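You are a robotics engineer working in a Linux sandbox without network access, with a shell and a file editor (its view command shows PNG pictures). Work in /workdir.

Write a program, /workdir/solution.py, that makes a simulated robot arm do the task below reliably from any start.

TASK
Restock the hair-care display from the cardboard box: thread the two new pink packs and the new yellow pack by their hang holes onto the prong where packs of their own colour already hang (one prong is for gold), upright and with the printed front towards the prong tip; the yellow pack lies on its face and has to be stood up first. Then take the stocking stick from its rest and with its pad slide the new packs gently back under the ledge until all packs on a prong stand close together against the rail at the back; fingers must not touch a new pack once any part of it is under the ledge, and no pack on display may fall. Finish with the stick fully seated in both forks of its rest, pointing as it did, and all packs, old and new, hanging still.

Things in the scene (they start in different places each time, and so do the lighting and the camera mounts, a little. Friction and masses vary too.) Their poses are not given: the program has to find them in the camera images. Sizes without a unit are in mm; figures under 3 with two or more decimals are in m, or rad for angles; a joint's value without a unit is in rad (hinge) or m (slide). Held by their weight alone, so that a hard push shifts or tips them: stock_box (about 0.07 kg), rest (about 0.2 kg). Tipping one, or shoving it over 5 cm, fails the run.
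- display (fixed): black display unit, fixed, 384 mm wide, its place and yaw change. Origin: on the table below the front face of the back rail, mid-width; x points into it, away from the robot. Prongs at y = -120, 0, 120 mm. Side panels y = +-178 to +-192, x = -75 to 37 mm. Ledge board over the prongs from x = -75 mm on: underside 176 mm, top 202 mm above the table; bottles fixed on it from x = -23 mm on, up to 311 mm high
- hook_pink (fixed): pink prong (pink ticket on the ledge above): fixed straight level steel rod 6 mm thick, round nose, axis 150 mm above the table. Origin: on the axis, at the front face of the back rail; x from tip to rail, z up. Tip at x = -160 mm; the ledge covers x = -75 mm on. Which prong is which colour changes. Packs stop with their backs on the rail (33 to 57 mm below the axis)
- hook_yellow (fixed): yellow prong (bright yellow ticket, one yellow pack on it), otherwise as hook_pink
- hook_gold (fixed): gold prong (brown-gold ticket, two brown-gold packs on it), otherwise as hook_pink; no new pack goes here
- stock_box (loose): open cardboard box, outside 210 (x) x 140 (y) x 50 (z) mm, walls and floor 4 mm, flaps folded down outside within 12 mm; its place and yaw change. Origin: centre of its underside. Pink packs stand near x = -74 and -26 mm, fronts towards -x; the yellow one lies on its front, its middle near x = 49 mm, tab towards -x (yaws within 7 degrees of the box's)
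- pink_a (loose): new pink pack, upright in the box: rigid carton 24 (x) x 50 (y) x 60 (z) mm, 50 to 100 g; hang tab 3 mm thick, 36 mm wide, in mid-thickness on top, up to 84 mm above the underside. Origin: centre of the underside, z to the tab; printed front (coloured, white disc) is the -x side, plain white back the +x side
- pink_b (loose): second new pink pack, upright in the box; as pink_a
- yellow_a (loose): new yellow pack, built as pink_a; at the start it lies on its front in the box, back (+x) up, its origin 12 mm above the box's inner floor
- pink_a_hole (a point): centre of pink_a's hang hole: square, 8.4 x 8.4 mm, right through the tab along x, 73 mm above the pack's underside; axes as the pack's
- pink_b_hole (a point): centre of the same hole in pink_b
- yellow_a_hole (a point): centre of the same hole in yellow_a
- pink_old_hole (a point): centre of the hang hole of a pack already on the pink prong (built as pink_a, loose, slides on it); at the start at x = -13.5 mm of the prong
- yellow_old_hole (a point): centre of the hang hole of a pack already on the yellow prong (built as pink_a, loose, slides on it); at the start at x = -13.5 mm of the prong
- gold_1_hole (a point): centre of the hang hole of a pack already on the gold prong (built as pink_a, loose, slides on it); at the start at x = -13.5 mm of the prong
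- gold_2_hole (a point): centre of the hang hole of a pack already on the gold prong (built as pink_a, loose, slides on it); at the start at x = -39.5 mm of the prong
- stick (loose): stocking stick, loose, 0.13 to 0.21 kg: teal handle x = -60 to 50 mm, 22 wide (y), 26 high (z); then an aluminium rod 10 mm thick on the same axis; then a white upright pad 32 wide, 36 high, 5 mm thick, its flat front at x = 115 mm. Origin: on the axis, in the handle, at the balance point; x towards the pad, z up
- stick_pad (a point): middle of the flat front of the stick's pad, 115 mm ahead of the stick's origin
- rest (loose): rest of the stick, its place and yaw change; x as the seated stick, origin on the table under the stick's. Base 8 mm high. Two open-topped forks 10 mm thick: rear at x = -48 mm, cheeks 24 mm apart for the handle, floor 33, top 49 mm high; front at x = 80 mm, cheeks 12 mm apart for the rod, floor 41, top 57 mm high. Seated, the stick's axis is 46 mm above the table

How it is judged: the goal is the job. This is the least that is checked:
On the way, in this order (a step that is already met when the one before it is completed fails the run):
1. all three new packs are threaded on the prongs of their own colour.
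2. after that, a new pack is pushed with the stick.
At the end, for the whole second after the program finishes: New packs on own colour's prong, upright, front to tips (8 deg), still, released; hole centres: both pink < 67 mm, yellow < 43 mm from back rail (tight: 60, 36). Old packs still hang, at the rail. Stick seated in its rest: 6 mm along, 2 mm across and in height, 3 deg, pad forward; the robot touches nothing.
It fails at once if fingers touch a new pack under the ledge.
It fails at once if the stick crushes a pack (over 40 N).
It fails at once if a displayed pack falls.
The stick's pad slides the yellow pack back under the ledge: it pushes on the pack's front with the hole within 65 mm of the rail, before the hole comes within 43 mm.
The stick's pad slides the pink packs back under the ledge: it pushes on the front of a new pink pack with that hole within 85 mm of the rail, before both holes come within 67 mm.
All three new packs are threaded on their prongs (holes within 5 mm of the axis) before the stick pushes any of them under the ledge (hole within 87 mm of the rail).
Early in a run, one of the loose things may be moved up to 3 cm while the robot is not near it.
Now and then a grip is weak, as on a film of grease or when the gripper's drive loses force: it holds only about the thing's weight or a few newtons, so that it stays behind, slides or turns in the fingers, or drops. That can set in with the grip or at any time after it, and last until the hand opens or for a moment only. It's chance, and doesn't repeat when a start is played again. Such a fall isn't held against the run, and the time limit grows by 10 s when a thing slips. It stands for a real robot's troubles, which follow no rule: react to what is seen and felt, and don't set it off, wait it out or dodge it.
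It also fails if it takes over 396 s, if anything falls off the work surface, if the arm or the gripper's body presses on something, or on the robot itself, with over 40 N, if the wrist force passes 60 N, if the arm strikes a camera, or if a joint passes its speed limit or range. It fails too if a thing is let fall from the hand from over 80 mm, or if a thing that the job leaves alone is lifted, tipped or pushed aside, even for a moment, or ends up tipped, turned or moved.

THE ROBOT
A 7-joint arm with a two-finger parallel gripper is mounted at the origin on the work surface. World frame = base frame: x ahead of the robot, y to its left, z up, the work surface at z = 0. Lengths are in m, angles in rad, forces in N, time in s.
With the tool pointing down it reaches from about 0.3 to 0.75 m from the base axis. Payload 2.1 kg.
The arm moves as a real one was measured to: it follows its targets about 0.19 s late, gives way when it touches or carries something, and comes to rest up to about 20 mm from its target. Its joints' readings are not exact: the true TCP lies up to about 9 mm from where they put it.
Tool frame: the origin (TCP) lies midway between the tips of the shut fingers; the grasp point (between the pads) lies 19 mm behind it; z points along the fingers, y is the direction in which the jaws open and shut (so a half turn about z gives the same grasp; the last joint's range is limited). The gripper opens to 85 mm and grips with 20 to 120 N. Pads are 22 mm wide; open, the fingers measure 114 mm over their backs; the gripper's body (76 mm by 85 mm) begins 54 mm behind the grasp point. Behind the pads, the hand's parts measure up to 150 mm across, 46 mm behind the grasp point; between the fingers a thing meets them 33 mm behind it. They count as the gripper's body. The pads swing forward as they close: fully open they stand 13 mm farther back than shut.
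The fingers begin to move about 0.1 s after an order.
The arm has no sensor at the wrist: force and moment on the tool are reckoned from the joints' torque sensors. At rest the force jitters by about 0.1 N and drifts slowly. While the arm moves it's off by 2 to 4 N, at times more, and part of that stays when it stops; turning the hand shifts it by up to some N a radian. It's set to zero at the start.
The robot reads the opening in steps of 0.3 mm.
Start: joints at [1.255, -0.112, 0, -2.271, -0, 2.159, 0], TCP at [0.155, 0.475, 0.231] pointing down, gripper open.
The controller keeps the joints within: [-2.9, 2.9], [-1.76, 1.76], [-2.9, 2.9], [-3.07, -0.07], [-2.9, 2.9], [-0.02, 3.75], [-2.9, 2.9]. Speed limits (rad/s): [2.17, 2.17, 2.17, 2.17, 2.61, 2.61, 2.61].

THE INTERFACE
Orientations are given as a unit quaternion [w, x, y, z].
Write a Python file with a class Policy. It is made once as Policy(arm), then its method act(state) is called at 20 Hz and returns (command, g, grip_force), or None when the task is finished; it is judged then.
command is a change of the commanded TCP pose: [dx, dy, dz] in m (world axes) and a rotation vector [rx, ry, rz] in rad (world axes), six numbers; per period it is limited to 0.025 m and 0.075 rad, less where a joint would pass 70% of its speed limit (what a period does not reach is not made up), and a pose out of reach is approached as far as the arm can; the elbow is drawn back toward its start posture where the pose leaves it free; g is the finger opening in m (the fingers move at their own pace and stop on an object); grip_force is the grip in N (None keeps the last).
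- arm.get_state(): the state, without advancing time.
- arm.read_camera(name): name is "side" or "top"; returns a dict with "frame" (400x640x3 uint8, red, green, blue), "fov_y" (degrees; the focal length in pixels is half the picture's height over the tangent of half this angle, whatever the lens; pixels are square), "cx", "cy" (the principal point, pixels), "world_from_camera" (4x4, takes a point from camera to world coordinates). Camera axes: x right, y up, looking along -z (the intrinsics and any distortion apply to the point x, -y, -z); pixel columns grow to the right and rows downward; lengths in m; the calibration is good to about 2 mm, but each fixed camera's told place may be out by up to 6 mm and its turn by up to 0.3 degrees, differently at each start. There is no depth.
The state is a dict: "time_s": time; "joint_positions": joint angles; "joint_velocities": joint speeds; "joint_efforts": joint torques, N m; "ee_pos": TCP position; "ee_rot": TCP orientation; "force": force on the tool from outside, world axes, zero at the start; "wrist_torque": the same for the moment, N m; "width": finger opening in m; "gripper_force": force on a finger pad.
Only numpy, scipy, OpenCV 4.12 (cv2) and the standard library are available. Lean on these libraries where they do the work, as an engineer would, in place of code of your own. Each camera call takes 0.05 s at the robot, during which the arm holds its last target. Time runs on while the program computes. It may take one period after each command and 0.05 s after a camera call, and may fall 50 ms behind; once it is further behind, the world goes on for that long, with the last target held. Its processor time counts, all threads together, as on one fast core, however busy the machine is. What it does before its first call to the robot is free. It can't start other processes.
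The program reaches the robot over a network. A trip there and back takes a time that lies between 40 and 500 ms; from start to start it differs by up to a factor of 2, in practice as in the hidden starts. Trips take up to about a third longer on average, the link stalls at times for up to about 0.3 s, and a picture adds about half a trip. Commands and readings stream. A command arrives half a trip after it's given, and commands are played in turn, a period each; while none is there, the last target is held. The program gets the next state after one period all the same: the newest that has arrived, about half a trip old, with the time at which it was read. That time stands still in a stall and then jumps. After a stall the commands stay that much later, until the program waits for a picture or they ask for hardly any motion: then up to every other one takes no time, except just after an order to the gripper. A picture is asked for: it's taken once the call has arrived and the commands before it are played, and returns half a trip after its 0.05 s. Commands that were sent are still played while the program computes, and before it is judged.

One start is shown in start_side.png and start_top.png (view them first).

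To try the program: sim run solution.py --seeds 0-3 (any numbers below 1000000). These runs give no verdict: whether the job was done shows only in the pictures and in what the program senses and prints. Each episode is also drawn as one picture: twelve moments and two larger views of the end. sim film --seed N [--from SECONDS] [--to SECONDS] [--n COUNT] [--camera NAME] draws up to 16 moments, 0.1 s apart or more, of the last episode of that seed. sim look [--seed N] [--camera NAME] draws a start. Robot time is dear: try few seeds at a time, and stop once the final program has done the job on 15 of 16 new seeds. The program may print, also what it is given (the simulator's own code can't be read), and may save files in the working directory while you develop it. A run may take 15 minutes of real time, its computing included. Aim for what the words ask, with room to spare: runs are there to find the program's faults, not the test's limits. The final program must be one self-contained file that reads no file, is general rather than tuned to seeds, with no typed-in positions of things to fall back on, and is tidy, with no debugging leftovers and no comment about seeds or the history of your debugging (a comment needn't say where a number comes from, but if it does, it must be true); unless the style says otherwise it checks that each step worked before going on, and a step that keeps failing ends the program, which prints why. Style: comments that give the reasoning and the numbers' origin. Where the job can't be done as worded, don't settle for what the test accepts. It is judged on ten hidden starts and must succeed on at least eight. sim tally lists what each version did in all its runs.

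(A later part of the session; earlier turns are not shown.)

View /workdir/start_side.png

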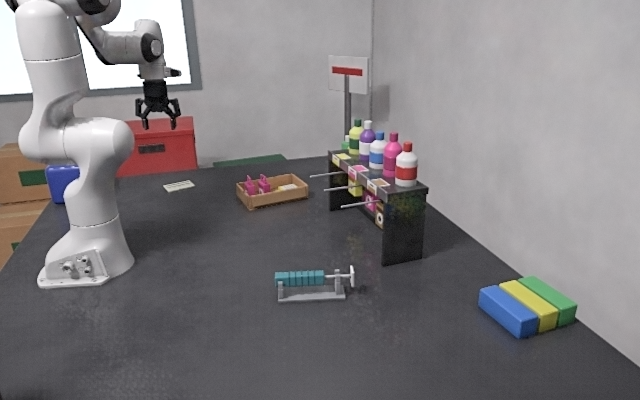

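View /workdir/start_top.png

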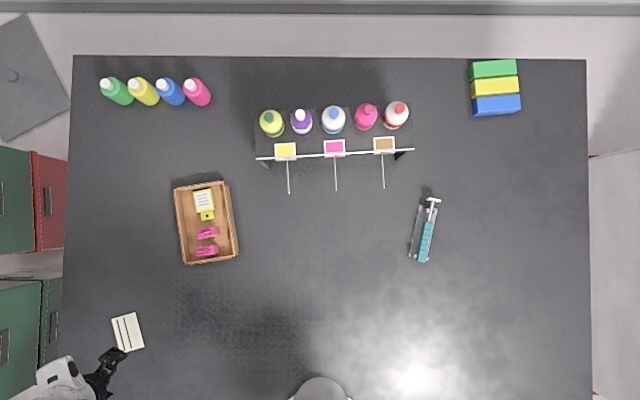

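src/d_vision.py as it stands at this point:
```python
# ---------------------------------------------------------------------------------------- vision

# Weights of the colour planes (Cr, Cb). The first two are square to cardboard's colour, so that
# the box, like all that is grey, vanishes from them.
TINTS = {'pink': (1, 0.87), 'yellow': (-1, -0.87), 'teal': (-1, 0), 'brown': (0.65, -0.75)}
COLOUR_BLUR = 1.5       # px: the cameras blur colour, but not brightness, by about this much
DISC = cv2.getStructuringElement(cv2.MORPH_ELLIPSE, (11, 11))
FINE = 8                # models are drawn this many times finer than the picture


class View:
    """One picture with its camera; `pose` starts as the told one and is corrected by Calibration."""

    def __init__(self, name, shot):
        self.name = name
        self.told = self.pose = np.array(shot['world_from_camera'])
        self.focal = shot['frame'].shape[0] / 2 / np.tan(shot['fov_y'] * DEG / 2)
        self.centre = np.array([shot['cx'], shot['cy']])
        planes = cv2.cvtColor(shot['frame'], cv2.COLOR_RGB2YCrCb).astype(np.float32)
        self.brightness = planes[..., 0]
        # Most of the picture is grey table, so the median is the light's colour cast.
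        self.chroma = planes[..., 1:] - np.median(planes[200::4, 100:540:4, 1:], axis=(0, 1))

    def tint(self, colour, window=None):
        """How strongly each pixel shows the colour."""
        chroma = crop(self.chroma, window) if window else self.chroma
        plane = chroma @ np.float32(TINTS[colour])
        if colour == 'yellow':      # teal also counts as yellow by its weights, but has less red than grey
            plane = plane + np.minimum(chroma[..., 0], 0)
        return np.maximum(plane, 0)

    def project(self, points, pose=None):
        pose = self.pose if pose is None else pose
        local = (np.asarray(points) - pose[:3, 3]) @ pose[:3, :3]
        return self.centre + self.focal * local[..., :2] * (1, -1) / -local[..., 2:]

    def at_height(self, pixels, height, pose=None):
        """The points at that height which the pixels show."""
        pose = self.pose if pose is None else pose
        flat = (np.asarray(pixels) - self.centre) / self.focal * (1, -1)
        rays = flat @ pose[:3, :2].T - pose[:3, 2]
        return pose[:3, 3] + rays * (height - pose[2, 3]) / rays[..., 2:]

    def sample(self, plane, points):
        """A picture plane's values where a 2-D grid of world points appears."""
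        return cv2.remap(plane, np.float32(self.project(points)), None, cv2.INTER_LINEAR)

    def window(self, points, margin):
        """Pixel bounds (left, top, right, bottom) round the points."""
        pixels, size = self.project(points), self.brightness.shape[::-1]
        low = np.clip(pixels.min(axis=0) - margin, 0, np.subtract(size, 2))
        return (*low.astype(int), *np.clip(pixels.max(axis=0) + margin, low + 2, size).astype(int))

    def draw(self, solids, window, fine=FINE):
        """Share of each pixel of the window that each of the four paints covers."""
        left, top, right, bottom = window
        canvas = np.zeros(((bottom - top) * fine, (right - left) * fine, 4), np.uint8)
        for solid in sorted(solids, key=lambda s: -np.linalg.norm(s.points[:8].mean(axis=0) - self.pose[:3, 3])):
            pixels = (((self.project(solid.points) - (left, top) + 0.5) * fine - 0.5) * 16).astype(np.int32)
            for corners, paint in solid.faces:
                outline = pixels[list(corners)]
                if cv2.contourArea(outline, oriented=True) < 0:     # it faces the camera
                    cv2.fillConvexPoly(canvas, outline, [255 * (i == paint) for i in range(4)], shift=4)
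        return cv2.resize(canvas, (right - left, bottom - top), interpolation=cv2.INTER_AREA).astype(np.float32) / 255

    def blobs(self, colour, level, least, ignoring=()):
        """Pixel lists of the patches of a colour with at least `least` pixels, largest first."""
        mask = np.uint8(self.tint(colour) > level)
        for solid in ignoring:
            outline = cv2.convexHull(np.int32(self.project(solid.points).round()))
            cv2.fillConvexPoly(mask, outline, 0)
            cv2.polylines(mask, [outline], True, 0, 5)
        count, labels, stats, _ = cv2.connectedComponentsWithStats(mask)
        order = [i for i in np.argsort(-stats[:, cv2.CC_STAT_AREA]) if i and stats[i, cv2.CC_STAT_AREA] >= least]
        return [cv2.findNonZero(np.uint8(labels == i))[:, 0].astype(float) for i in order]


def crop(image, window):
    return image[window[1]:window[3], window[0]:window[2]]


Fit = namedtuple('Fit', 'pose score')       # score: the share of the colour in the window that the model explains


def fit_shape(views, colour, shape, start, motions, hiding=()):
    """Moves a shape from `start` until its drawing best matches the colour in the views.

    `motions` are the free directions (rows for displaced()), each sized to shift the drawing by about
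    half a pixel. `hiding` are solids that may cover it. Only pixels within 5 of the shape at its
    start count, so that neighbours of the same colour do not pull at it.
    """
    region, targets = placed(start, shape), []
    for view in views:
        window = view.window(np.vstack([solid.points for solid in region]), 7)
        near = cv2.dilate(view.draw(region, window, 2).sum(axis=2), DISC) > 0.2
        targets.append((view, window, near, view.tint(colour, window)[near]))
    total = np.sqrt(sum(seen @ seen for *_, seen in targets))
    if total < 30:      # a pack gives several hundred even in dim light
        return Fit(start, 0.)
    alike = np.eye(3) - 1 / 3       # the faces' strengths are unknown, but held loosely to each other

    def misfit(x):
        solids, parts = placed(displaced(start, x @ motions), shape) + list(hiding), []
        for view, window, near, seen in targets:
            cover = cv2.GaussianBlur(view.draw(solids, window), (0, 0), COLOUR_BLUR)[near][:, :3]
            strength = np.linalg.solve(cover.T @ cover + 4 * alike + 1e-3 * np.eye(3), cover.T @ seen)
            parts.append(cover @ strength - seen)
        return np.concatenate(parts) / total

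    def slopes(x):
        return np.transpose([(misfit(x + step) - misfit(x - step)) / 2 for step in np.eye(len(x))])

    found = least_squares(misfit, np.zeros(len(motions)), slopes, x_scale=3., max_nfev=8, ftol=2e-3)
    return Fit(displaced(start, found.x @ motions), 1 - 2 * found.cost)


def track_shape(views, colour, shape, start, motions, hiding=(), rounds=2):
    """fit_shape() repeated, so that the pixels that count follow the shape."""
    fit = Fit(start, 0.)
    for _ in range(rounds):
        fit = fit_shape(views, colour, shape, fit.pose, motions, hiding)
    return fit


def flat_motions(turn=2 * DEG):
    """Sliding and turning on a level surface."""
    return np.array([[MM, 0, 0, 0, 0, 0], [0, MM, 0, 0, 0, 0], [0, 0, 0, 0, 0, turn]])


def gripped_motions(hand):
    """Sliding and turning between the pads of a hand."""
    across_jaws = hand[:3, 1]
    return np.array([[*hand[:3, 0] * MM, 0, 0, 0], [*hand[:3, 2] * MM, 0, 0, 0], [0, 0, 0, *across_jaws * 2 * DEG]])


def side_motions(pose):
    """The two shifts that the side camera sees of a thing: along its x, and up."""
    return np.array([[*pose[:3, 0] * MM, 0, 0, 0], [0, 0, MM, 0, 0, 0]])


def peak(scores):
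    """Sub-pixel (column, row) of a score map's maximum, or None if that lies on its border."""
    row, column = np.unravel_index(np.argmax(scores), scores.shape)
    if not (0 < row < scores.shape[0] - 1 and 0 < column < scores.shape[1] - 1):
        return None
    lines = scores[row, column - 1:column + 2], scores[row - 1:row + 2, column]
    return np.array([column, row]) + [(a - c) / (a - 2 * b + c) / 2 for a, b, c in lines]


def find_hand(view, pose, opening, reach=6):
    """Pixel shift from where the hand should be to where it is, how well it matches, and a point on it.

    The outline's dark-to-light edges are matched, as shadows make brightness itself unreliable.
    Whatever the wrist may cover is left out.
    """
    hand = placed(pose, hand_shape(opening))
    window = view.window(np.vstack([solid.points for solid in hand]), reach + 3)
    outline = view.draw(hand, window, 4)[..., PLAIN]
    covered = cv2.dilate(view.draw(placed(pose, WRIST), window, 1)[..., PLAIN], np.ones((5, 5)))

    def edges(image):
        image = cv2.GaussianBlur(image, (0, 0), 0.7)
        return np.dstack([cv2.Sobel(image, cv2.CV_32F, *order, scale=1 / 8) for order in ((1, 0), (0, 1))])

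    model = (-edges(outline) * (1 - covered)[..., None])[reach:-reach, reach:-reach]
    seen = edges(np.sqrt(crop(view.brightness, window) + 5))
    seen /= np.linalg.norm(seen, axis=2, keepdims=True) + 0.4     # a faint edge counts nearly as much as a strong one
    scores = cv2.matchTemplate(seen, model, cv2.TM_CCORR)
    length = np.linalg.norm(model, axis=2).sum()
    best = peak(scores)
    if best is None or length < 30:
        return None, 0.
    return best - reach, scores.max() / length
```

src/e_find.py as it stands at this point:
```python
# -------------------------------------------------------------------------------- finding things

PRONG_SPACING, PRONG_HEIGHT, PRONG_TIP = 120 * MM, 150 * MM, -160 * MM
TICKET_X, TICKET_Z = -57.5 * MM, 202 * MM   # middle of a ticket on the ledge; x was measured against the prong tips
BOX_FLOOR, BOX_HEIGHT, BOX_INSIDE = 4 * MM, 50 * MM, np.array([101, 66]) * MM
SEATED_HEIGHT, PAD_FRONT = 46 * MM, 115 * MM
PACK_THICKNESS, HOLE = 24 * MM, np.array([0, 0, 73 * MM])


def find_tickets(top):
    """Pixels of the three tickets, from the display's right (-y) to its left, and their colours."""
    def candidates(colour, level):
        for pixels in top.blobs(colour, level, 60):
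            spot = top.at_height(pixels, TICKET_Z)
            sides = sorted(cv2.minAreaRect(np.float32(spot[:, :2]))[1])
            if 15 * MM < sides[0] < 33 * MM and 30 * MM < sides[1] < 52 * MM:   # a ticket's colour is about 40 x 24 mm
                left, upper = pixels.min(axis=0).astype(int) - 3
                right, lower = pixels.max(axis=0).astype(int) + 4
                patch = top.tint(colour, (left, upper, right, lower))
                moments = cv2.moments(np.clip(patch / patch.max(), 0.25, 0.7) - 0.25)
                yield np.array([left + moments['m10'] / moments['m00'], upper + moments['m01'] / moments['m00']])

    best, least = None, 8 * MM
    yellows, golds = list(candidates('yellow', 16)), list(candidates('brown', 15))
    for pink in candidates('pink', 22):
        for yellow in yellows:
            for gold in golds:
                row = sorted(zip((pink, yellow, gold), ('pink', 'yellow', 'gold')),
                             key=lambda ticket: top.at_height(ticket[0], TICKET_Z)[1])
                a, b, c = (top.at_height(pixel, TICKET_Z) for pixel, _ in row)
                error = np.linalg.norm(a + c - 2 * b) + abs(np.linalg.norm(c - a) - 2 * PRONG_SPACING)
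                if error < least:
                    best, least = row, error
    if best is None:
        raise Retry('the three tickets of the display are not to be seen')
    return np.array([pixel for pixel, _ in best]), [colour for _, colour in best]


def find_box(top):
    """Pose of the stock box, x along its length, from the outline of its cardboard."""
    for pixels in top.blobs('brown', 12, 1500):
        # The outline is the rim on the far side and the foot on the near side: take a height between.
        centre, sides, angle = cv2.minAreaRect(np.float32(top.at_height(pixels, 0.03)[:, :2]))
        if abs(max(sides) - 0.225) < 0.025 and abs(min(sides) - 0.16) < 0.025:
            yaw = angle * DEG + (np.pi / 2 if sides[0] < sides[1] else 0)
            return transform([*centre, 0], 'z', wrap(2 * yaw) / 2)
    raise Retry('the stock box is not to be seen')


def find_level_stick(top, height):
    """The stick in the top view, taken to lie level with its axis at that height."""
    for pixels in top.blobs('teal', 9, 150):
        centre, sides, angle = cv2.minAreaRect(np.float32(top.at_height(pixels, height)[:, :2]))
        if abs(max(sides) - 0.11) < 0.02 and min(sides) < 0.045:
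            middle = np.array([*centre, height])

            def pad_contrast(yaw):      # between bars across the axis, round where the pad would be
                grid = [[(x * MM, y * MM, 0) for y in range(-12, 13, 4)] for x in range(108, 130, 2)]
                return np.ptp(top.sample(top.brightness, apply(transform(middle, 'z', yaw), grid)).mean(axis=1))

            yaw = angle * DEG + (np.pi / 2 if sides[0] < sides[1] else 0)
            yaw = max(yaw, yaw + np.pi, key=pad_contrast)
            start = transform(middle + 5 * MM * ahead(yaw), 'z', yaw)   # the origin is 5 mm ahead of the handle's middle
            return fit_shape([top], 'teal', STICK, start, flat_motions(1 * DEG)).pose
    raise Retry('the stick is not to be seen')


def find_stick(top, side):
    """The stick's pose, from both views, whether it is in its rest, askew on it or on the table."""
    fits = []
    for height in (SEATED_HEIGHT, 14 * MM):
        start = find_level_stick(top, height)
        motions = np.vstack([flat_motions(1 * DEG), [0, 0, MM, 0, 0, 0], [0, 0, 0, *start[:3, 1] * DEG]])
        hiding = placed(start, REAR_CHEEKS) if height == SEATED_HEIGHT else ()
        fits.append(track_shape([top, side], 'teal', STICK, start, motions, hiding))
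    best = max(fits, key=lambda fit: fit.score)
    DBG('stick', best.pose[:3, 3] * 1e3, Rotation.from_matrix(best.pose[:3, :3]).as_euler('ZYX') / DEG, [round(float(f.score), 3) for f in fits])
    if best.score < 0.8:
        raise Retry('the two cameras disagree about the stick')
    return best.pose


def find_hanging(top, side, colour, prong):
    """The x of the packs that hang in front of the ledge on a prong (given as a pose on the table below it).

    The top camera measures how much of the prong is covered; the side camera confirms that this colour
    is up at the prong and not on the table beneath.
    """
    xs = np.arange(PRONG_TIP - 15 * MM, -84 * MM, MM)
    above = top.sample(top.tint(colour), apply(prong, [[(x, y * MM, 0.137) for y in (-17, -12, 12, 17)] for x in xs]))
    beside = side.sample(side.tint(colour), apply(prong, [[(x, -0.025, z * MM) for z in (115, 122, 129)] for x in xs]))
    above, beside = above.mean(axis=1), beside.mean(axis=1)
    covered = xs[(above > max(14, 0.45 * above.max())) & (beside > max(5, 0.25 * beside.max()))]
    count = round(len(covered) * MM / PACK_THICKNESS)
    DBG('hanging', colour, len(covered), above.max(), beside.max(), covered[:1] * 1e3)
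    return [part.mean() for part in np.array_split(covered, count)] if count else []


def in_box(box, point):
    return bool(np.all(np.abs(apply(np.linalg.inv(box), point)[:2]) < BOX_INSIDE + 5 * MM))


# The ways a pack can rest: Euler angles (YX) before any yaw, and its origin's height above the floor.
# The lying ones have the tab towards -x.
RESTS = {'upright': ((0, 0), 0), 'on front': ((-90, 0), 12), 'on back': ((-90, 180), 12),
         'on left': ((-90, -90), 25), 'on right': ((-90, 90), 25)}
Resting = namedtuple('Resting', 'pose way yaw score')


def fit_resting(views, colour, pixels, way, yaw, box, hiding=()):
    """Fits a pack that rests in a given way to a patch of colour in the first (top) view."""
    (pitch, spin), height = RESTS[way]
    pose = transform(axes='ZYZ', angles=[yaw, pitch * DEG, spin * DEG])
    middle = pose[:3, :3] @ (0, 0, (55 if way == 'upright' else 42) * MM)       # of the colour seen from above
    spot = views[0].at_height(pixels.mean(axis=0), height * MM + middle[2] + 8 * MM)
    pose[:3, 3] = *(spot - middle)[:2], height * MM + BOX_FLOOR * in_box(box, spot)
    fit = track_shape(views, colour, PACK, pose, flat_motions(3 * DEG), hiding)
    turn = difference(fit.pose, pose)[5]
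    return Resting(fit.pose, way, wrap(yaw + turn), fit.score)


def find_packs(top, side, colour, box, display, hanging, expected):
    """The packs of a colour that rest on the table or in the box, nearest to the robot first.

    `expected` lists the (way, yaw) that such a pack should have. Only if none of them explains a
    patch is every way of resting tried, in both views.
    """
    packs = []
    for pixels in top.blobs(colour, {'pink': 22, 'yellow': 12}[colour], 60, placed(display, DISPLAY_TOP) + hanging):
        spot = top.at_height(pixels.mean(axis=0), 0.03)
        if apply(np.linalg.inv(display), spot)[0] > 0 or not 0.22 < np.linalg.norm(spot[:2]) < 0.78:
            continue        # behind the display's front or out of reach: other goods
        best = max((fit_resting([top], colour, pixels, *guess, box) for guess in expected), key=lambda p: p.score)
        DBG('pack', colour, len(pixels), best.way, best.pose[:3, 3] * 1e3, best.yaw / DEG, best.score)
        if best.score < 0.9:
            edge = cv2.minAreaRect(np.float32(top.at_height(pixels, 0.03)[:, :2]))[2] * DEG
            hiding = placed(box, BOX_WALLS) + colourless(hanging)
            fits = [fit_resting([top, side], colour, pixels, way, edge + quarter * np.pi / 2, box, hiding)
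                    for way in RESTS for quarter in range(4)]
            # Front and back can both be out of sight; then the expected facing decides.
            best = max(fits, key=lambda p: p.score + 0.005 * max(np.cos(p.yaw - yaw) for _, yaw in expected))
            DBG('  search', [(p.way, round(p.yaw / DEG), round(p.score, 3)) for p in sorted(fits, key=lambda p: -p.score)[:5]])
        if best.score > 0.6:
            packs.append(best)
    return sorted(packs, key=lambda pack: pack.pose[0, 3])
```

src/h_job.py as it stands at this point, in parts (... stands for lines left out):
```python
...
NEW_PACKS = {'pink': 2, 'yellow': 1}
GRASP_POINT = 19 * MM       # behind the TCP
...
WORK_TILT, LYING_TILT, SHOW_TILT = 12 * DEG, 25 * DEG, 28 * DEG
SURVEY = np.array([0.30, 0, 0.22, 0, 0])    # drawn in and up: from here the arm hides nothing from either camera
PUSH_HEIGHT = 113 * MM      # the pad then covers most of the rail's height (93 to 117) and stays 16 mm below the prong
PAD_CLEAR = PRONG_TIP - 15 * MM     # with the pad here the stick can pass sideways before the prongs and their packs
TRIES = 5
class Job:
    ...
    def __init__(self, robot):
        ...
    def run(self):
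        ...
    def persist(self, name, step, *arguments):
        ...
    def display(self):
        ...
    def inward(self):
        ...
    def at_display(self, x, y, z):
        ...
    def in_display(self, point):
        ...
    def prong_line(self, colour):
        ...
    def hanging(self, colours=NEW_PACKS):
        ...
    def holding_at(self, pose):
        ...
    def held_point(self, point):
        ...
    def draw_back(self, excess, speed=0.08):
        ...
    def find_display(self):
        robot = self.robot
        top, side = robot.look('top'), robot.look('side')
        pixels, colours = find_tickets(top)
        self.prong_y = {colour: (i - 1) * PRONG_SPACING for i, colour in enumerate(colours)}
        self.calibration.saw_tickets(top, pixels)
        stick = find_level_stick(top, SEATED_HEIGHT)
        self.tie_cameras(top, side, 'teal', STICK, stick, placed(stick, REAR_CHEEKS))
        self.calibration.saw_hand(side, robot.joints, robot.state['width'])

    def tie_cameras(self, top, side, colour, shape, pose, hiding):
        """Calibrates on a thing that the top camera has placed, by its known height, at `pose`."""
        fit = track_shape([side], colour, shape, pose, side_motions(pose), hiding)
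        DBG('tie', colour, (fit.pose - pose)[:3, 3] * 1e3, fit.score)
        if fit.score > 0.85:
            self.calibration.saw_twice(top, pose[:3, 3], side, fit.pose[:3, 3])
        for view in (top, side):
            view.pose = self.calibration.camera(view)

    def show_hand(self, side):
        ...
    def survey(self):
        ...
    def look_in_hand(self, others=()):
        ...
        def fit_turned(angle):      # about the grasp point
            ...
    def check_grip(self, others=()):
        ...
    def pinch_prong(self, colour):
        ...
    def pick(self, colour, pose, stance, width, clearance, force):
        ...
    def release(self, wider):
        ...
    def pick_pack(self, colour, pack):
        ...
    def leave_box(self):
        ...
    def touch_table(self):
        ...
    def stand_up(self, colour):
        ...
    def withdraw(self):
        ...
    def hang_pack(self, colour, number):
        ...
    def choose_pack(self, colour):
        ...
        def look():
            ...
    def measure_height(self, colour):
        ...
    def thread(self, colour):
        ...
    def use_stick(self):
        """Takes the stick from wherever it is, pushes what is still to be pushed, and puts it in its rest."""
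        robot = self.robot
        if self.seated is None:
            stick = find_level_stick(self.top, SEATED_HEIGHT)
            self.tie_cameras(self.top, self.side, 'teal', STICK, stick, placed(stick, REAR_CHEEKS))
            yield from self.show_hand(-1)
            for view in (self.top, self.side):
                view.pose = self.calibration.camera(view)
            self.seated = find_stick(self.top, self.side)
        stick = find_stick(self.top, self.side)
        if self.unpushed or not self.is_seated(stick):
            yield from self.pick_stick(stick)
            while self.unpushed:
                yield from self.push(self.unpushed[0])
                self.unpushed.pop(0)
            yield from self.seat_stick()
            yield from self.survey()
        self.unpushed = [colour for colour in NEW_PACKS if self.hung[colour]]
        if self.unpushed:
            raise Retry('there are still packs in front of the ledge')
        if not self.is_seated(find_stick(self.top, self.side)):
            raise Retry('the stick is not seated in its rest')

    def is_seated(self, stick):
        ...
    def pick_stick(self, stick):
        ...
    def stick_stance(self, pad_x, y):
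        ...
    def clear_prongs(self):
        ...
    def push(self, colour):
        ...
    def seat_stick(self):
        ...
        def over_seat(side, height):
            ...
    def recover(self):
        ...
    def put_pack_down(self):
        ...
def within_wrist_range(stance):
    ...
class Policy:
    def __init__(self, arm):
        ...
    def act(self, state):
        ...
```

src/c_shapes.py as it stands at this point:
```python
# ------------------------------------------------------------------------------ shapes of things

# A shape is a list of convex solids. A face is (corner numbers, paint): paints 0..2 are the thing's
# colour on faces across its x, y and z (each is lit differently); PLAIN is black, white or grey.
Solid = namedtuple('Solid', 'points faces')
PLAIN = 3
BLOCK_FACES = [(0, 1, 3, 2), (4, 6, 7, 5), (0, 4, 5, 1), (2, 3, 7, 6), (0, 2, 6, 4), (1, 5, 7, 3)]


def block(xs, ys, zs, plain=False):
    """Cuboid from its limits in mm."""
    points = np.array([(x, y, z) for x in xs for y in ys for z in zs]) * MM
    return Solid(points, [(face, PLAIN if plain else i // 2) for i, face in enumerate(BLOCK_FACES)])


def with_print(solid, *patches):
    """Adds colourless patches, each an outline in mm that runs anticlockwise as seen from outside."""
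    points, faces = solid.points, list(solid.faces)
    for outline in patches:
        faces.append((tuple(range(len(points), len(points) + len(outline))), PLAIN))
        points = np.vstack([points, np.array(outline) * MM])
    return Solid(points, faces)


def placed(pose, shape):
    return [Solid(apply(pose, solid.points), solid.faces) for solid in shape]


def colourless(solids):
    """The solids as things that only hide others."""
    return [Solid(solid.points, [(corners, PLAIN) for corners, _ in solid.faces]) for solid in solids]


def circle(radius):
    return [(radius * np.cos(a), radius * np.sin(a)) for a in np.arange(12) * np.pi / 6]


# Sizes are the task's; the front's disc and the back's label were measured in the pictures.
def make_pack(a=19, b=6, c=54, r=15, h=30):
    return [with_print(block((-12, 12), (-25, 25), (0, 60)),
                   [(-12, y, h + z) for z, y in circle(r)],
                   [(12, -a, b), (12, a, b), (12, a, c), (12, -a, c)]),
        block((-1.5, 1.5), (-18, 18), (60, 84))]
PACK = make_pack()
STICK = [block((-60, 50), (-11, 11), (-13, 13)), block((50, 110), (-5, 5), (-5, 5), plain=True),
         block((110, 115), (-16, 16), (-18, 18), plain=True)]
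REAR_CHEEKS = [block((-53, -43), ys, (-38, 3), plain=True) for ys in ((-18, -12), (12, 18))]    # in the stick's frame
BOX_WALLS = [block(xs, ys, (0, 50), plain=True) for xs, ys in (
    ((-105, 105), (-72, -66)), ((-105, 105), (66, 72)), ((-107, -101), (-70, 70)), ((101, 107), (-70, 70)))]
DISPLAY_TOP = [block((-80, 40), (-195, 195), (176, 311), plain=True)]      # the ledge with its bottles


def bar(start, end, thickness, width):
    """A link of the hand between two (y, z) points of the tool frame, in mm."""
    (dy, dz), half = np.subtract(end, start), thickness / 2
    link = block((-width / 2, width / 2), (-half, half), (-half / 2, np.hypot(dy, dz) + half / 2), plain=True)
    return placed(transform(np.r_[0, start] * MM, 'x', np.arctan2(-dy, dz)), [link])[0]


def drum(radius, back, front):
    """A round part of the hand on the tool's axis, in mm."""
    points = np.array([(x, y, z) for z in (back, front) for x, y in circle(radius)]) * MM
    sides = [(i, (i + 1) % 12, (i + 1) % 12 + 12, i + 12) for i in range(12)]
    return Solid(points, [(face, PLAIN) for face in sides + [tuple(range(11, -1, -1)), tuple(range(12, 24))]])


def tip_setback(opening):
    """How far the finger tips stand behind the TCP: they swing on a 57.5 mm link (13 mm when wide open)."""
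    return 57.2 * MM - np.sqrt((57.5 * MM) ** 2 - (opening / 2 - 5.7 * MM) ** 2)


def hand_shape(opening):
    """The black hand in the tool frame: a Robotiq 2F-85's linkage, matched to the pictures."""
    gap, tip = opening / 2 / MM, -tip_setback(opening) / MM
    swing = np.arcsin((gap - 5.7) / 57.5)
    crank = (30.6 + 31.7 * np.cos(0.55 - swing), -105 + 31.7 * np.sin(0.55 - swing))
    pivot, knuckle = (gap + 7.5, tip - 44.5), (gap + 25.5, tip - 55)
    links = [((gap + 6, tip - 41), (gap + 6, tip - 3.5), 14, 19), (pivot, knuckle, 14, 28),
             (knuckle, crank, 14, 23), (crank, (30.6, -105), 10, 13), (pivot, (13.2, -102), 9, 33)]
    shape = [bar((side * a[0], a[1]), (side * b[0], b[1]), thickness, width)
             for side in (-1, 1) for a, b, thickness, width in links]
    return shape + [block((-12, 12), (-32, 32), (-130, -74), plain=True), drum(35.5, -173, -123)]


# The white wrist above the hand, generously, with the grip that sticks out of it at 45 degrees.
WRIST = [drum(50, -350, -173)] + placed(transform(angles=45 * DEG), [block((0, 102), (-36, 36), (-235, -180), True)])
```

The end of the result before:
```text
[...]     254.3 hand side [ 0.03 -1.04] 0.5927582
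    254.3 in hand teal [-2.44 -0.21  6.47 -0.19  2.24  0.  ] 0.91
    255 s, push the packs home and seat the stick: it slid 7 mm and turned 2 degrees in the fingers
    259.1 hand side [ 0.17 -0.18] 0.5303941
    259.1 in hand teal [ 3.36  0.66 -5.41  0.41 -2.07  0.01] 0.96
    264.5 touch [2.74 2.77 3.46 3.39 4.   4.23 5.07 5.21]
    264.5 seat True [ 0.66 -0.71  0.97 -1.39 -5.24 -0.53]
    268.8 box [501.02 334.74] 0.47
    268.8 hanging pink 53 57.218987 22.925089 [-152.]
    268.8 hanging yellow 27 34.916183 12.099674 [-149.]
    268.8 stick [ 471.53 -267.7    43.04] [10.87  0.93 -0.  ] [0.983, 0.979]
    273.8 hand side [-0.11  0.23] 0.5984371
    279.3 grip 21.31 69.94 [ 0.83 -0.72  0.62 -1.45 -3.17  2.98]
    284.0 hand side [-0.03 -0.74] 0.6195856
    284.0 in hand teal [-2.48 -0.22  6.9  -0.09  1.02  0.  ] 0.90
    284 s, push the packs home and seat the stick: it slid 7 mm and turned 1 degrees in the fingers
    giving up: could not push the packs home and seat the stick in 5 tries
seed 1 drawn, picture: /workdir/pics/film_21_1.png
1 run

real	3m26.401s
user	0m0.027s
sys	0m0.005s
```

```bash
cd /workdir; cat > /tmp/t.py <<'E'
exec(open('dv.py').read())
ims=[]
log,pics=pickle.load(open('data/run_1.pkl','rb'))
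G=None
for n,c,st,val in pics:
    t=st['time_s']
    if n!='side' or not(t<2 or 100<t<102 or 115<t<116.5 or 139<t<141 or 155<t<157 or 167<t<180): continue
    cal=Calibration();cal.values=val;v=View(n,c);v.pose=cal.camera(v);T=cal.hand(st['joint_positions']);print(t,val*1e3)
    S=transform([.4678,-.2699,.046],'z',8.76*DEG)
    if 167<t<169: G=np.linalg.inv(T)@S
    P=T@G if G is not None else S
    ctr=v.project(P[:3,3]+UP*.02+[.02,0,0]) if not 100<t<141 else v.project(apply(T,[0,0,-.04]))
    ims+=[overlay(c,v,placed(P,STICK)+placed(T,hand_shape(st['width'])),ctr,size=(94,64),z=5,sil=True)]
    tt=v.tint('teal' if not 100<t<141 else 'yellow');c2=dict(frame=np.dstack([np.clip(tt*255/20,0,255)]*3).astype('u1'))
    ims+=[overlay(c2,v,placed(P,STICK),ctr,size=(94,64),z=5,gain=False)]
sheet(ims,4)
E
python3 /tmp/t.py
```

View /tmp/a.png

```text
0.6917 [  0.   0.   0.   0.   0.   0.   0.   0.   0.   0.   0.   0.   0.   0.   0.  -4.  17. -18.   0.   0.   0.  -4.   0.   0.   0.]
100.8917 [  1.4   -2.68   1.14  -2.18  -1.05  -0.19  -1.63  -1.88   1.51   1.99   1.     2.53   1.21   0.02   3.02  -6.2   19.08 -19.73  -0.    -0.04  -0.31  -3.99 734.48  30.18  83.82]
115.4167 [  1.4   -2.68   1.14  -2.18  -1.05  -0.19  -1.63  -1.88   1.51   1.99   1.     2.53   1.21   0.02   3.02  -6.2   19.08 -19.73  -0.    -0.04  -0.31  -3.99 734.48  30.18  83.82]
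139.9083 [  1.19  -2.48   1.08  -1.83  -0.93  -0.18  -1.72  -1.19   2.88   1.13   1.53   2.59   0.37  -1.28   3.49  -7.4   17.46 -16.41  -0.02  -0.7   -1.11  -3.03 734.12  30.73  84.2 ]
155.7 [  1.19  -2.53   1.03  -1.85  -0.93  -0.19  -1.68  -1.04   2.74   1.15   1.51   2.6    0.2   -1.29   3.59  -7.46  17.46 -16.51  -0.03  -0.71  -1.07  -2.99 734.11  30.66  84.2 ]
167.7583 [  1.98  -3.35   1.84  -2.35  -0.74   0.06  -1.27   0.34   4.26   0.51   1.78   2.32  -0.68  -3.87   2.95  -7.72  19.07 -18.97  -0.06  -0.71  -0.46  -3.51 734.83  29.37  84.47]
174.4 [  1.99  -3.38   1.83  -2.37  -0.75   0.04  -1.24   0.38   4.23   0.49   1.8    2.31  -0.66  -3.79   2.84  -7.68  19.16 -18.88  -0.06  -0.72  -0.46  -3.5  734.85  29.32  84.47]
179.1333 [  2.01  -3.35   1.87  -2.44  -0.76  -0.    -1.2    0.46   4.27   0.38   1.87   2.27  -0.59  -2.57   2.57  -6.91  19.12 -18.72  -0.06  -0.73  -0.55  -3.85 734.89  29.26  84.44]
```

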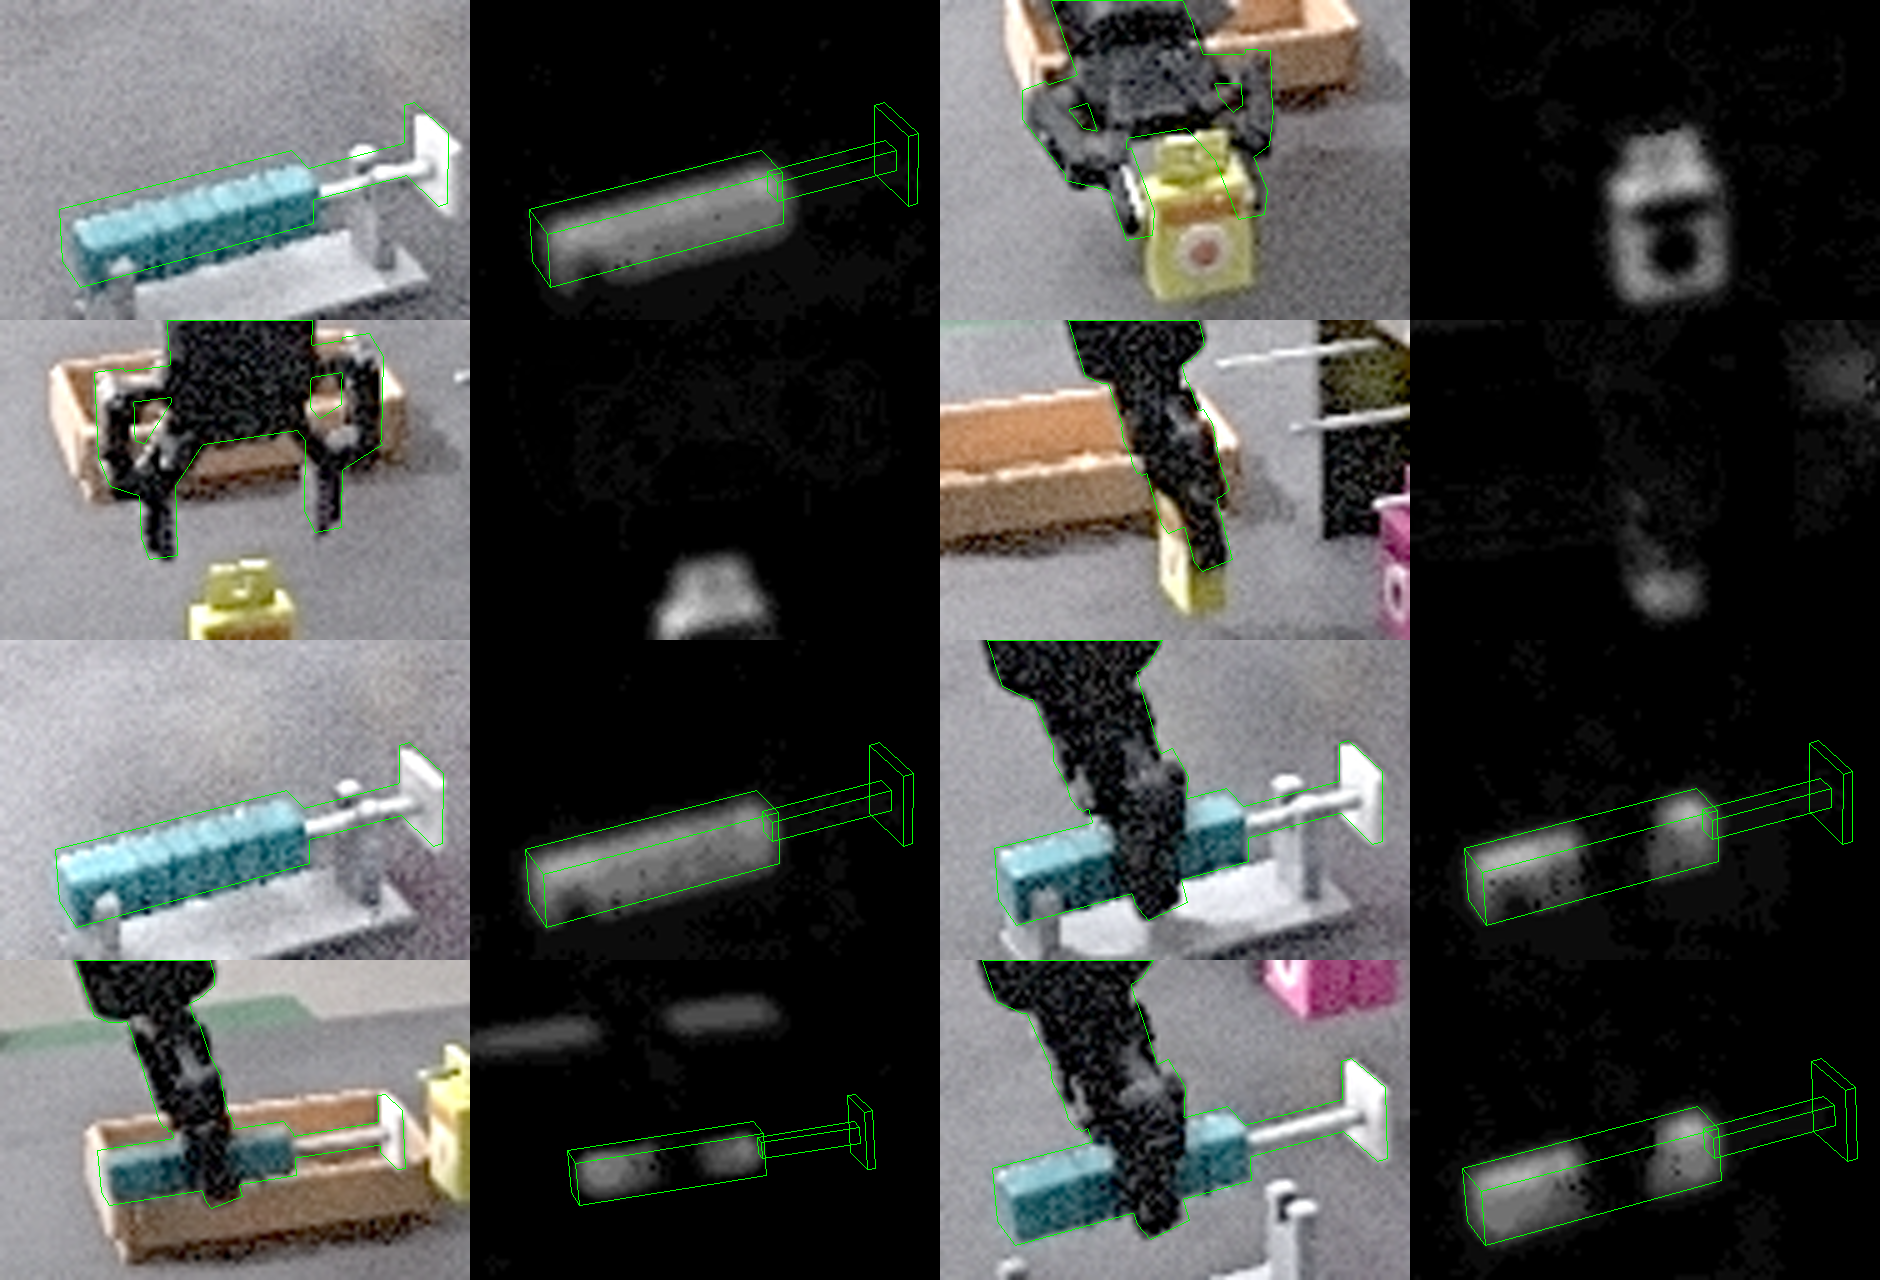

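```bash
cd /workdir; python3 - <<'E'
s=open('src/d_vision.py').read()
a=s.index("def fit_shape");b=s.index("def flat_motions")
s=s[:a]+'''def fit_shape(views, colour, shape, start, motions, hiding=()):
    """Moves a shape from `start` until its drawing best matches the colour in the views.

    `motions` are the free directions (rows for displaced()), each sized to shift the drawing by about
    half a pixel; `hiding` are solids that may cover it. The first round takes all faces to be lit
    alike, or one face alone could settle on the whole patch; the second lets them differ.
    """
    fit = Fit(start, 0.)
    for evenness in EV:
        fit = fit_round(views, colour, shape, fit.pose, motions, list(hiding), evenness)
    return fit


def fit_round(views, colour, shape, start, motions, hiding, evenness):
    region, targets = placed(start, shape), []
    for view in views:
        # Only pixels within 5 of the shape count, so that neighbours of the same colour do not pull at it.
        window = view.window(np.vstack([solid.points for solid in region]), 7)
        near = cv2.dilate(view.draw(region, window, 2).sum(axis=2), DISC) > 0.2
        tint = view.tint(colour, window)
        # A background of the opposite colour (cardboard behind teal) blurs into the thing's edges.
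        behind = cv2.erode(np.minimum(tint, 0), np.ones((7, 7)))
        targets.append((view, window, near, tint[near], behind[near]))
    total = np.sqrt(sum(np.sum(np.maximum(seen, 0) ** 2) for *_, seen, _ in targets))
    if total < 20:      # a half-hidden pack in dim light gives about 60
        return Fit(start, 0.)
    unevenness = evenness * (np.eye(3) - 1 / 3) + 1e-3 * np.eye(3)

    def misfit(x):
        solids, parts = placed(displaced(start, x @ motions), shape) + hiding, []
        for view, window, near, seen, behind in targets:
            cover = cv2.GaussianBlur(view.draw(solids, window), (0, 0), COLOUR_BLUR)[near]
            own, cover = np.maximum(seen - behind * (1 - cover.sum(axis=1)) * (seen > behind / 2), 0), cover[:, :3]
            strength = np.linalg.solve(cover.T @ cover + unevenness, cover.T @ own)
            parts.append(cover @ strength - own)
        return np.concatenate(parts) / total

    def slopes(x):
        return np.transpose([(misfit(x + step) - misfit(x - step)) / 2 for step in np.eye(len(x))])

    found = least_squares(misfit, np.zeros(len(motions)), slopes, x_scale=4., max_nfev=8, ftol=2e-3)
    return Fit(displaced(start, found.x @ motions), 1 - 2 * found.cost)


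EV = (1000, 10)


'''+s[b:]
s=s.replace("""        return np.maximum(plane, 0)

    def project""","""        return plane

    def project""").replace("How strongly each pixel shows the colour.","How strongly each pixel shows the colour: 0 for grey, negative for the opposite colour.")
open('src/d_vision.py','w').write(s)
for f in ('src/e_find.py','src/h_job.py'):
    s=open(f).read().replace('track_shape','fit_shape')
    s=s.replace("""        hiding = placed(start, REAR_CHEEKS) if height == SEATED_HEIGHT else ()
        fits.append(fit_shape([top, side], 'teal', STICK, start, motions, hiding))""","""        fits.append(fit_shape([top, side], 'teal', STICK_IN_REST if height == SEATED_HEIGHT else STICK, start, motions))""")
    s=s.replace("'teal', STICK, stick, placed(stick, REAR_CHEEKS))","'teal', STICK_IN_REST, stick)").replace("shape, pose, hiding):","shape, pose, hiding=()):")
    open(f,'w').write(s)
s=open('src/c_shapes.py').read()
s=s.replace("# in the stick's frame\n","# in the stick's frame\nSTICK_IN_REST = STICK + REAR_CHEEKS\n").replace("r=15, h=30","r=14, h=26")
open('src/c_shapes.py','w').write(s)
E
cat > /tmp/t.py <<'E'
exec(open('dv.py').read())
rng=np.random.default_rng(0)
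G=[pickle.load(open(f,'rb')) for f in sorted(glob.glob('data/g_*.pkl'))]
log,pics=pickle.load(open('data/run_1.pkl','rb'))
for EV in ((4,4),(1000,10),(1000,30),(1000,1000),(1000,3)):
    o=[];m=[]
    for d in G:
        top=View('top',d['top'][0]);side=View('side',d['side'][0]);S=find_level_stick(top,.046)
        R=[fit_shape([side],'teal',STICK_IN_REST,displaced(S,np.r_[a,0,b,0,0,0]*MM),side_motions(S)) for a,b in ((0,0),(5,5),(-5,-5),(0,6),(0,-6))]
        z=np.array([(r.pose-S)[2,3]*1e3 for r in R]);o.append(np.ptp(z));m.append(np.median(z))
    print(EV,np.array(o),'\n     ',np.array(m))
    o=[];grip=None
    for n,c,st,val in pics:
        if n!='side' or st['time_s']<160 or not .02<st['width']<.023: continue
        cal=Calibration();cal.values=val;v=View(n,c);v.pose=cal.camera(v);T=cal.hand(st['joint_positions']);sh,_=find_hand(v,T,st['width']);v.centre=v.centre+sh
        if grip is None: grip=np.linalg.inv(T)@transform([.4678,-.2699,.044],'z',8.76*DEG)
        f=fit_shape([v],'teal',STICK,T@grip,gripped_motions(T),placed(T,hand_shape(st['width'])));e=difference(f.pose,T@grip);print('       %.0f'%st['time_s'],e[[0,2,4]]*[1e3,1e3,57],'%.2f'%f.score,end='')
    print()
E
export OMP_NUM_THREADS=1 OPENBLAS_NUM_THREADS=1; time python3 /tmp/t.py
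```

```text
(4, 4) [ 1.01  0.87  1.2   0.25  1.04  0.14  1.33  0.98 11.13  0.23  1.02  1.61] 
      [ -1.82  -1.36   4.75   0.12   4.1    2.23  -3.02 -13.34  -4.34  -4.65   5.43   4.93]
       168 [ 1.28 -1.01  0.53] 0.93       174 [-0.25  2.8  -0.21] 0.29       179 [ 0.91 -0.06 -0.12] 0.94       200 [ 1.02 -1.24  0.51] 0.93       208 [-0.39  1.42  0.3 ] 0.36       212 [ 0.5   0.01 -0.11] 0.94       235 [ 0.34 -0.35  0.55] 0.94       248 [ 0.34 -0.18  0.34] 0.94       255 [-1.08  1.78  0.33] 0.40       260 [0.32 0.39 0.  ] 0.90       284 [-0.71  2.34 -0.06] 0.30
(1000, 10) [0.88 0.89 1.4  0.47 1.   0.28 1.29 1.11 1.32 0.3  0.94 1.38] 
      [ -1.76  -1.24   4.96   0.2    4.28   2.34  -2.99 -13.19  -4.26  -4.55   5.58   4.92]
       168 [ 1.29 -0.99  0.52] 0.93       174 [ 0.03  2.76 -0.26] 0.45       179 [ 0.88 -0.01 -0.12] 0.93       200 [ 1.04 -1.22  0.52] 0.94       208 [-0.15  1.28  0.26] 0.48       212 [ 0.6   0.05 -0.07] 0.92       235 [ 0.29 -0.32  0.56] 0.94       248 [ 0.41 -0.18  0.42] 0.94       255 [-0.79  1.63  0.3 ] 0.48       260 [ 0.36  0.45 -0.02] 0.85       284 [-0.78  2.23 -0.12] 0.43
(1000, 30) [0.88 0.85 1.36 0.52 0.97 0.2  1.14 1.02 1.33 0.31 1.02 1.71] 
      [ -1.46  -0.99   5.26   0.4    4.68   2.59  -2.76 -13.02  -3.9   -4.34   5.86   5.18]
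       168 [ 1.29 -0.94  0.53] 0.93       174 [ 0.18  2.23 -0.45] 0.43       179 [ 0.87  0.06 -0.17] 0.93       200 [ 1.06 -1.16  0.5 ] 0.93       208 [0.06 0.73 0.06] 0.46       212 [ 0.66  0.14 -0.05] 0.91       235 [ 0.45 -0.25  0.58] 0.94       248 [ 0.42 -0.05  0.36] 0.93       255 [-0.72  1.03  0.13] 0.46       260 [ 0.41  0.58 -0.11] 0.85       284 [-0.66  1.71 -0.28] 0.41
(1000, 1000) [0.87 0.75 1.43 0.46 0.98 0.27 1.2  1.05 1.35 0.23 1.01 1.38] 
      [  1.17   0.54   7.45   2.89   7.79   5.33  -0.73 -10.79  -0.35  -2.4    8.88   3.34]
       168 [0.42 2.81 1.04] 0.84       174 [ 0.3   0.11 -0.37] 0.40       179 [ 0.05  2.21 -0.18] 0.90       200 [0.12 2.7  1.18] 0.83       208 [ 0.35 -1.1  -0.09] 0.43       212 [-0.07  2.6   0.07] 0.88       235 [-0.35  3.72  1.09] 0.83       248 [-0.43  3.83  1.08] 0.84       255 [-0.37 -0.65 -0.21] 0.43       260 [-0.29  3.29 -0.44] 0.81       284 [-0.34 -0.03 -0.53] 0.38
(1000, 3) [0.87 0.73 1.46 0.46 1.19 0.21 1.12 0.89 1.29 0.24 1.08 1.52] 
      [ -1.8   -1.38   4.91   0.2    4.19   2.26  -2.99 -13.37  -4.34  -4.7    5.47   4.94]
       168 [ 1.2  -1.01  0.53] 0.94       174 [-0.25  2.83 -0.18] 0.45       179 [ 0.88 -0.02 -0.14] 0.93       200 [ 1.03 -1.17  0.49] 0.94       208 [-0.45  1.34  0.33] 0.48       212 [ 0.56  0.05 -0.07] 0.92       235 [ 0.33 -0.33  0.56] 0.94       248 [ 0.33 -0.14  0.38] 0.94       255 [-0.96  1.77  0.38] 0.48       260 [ 0.29  0.42 -0.06] 0.85       284 [-0.82  2.31 -0.09] 0.43

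real	0m17.443s
user	0m17.316s
sys	0m0.080s
```

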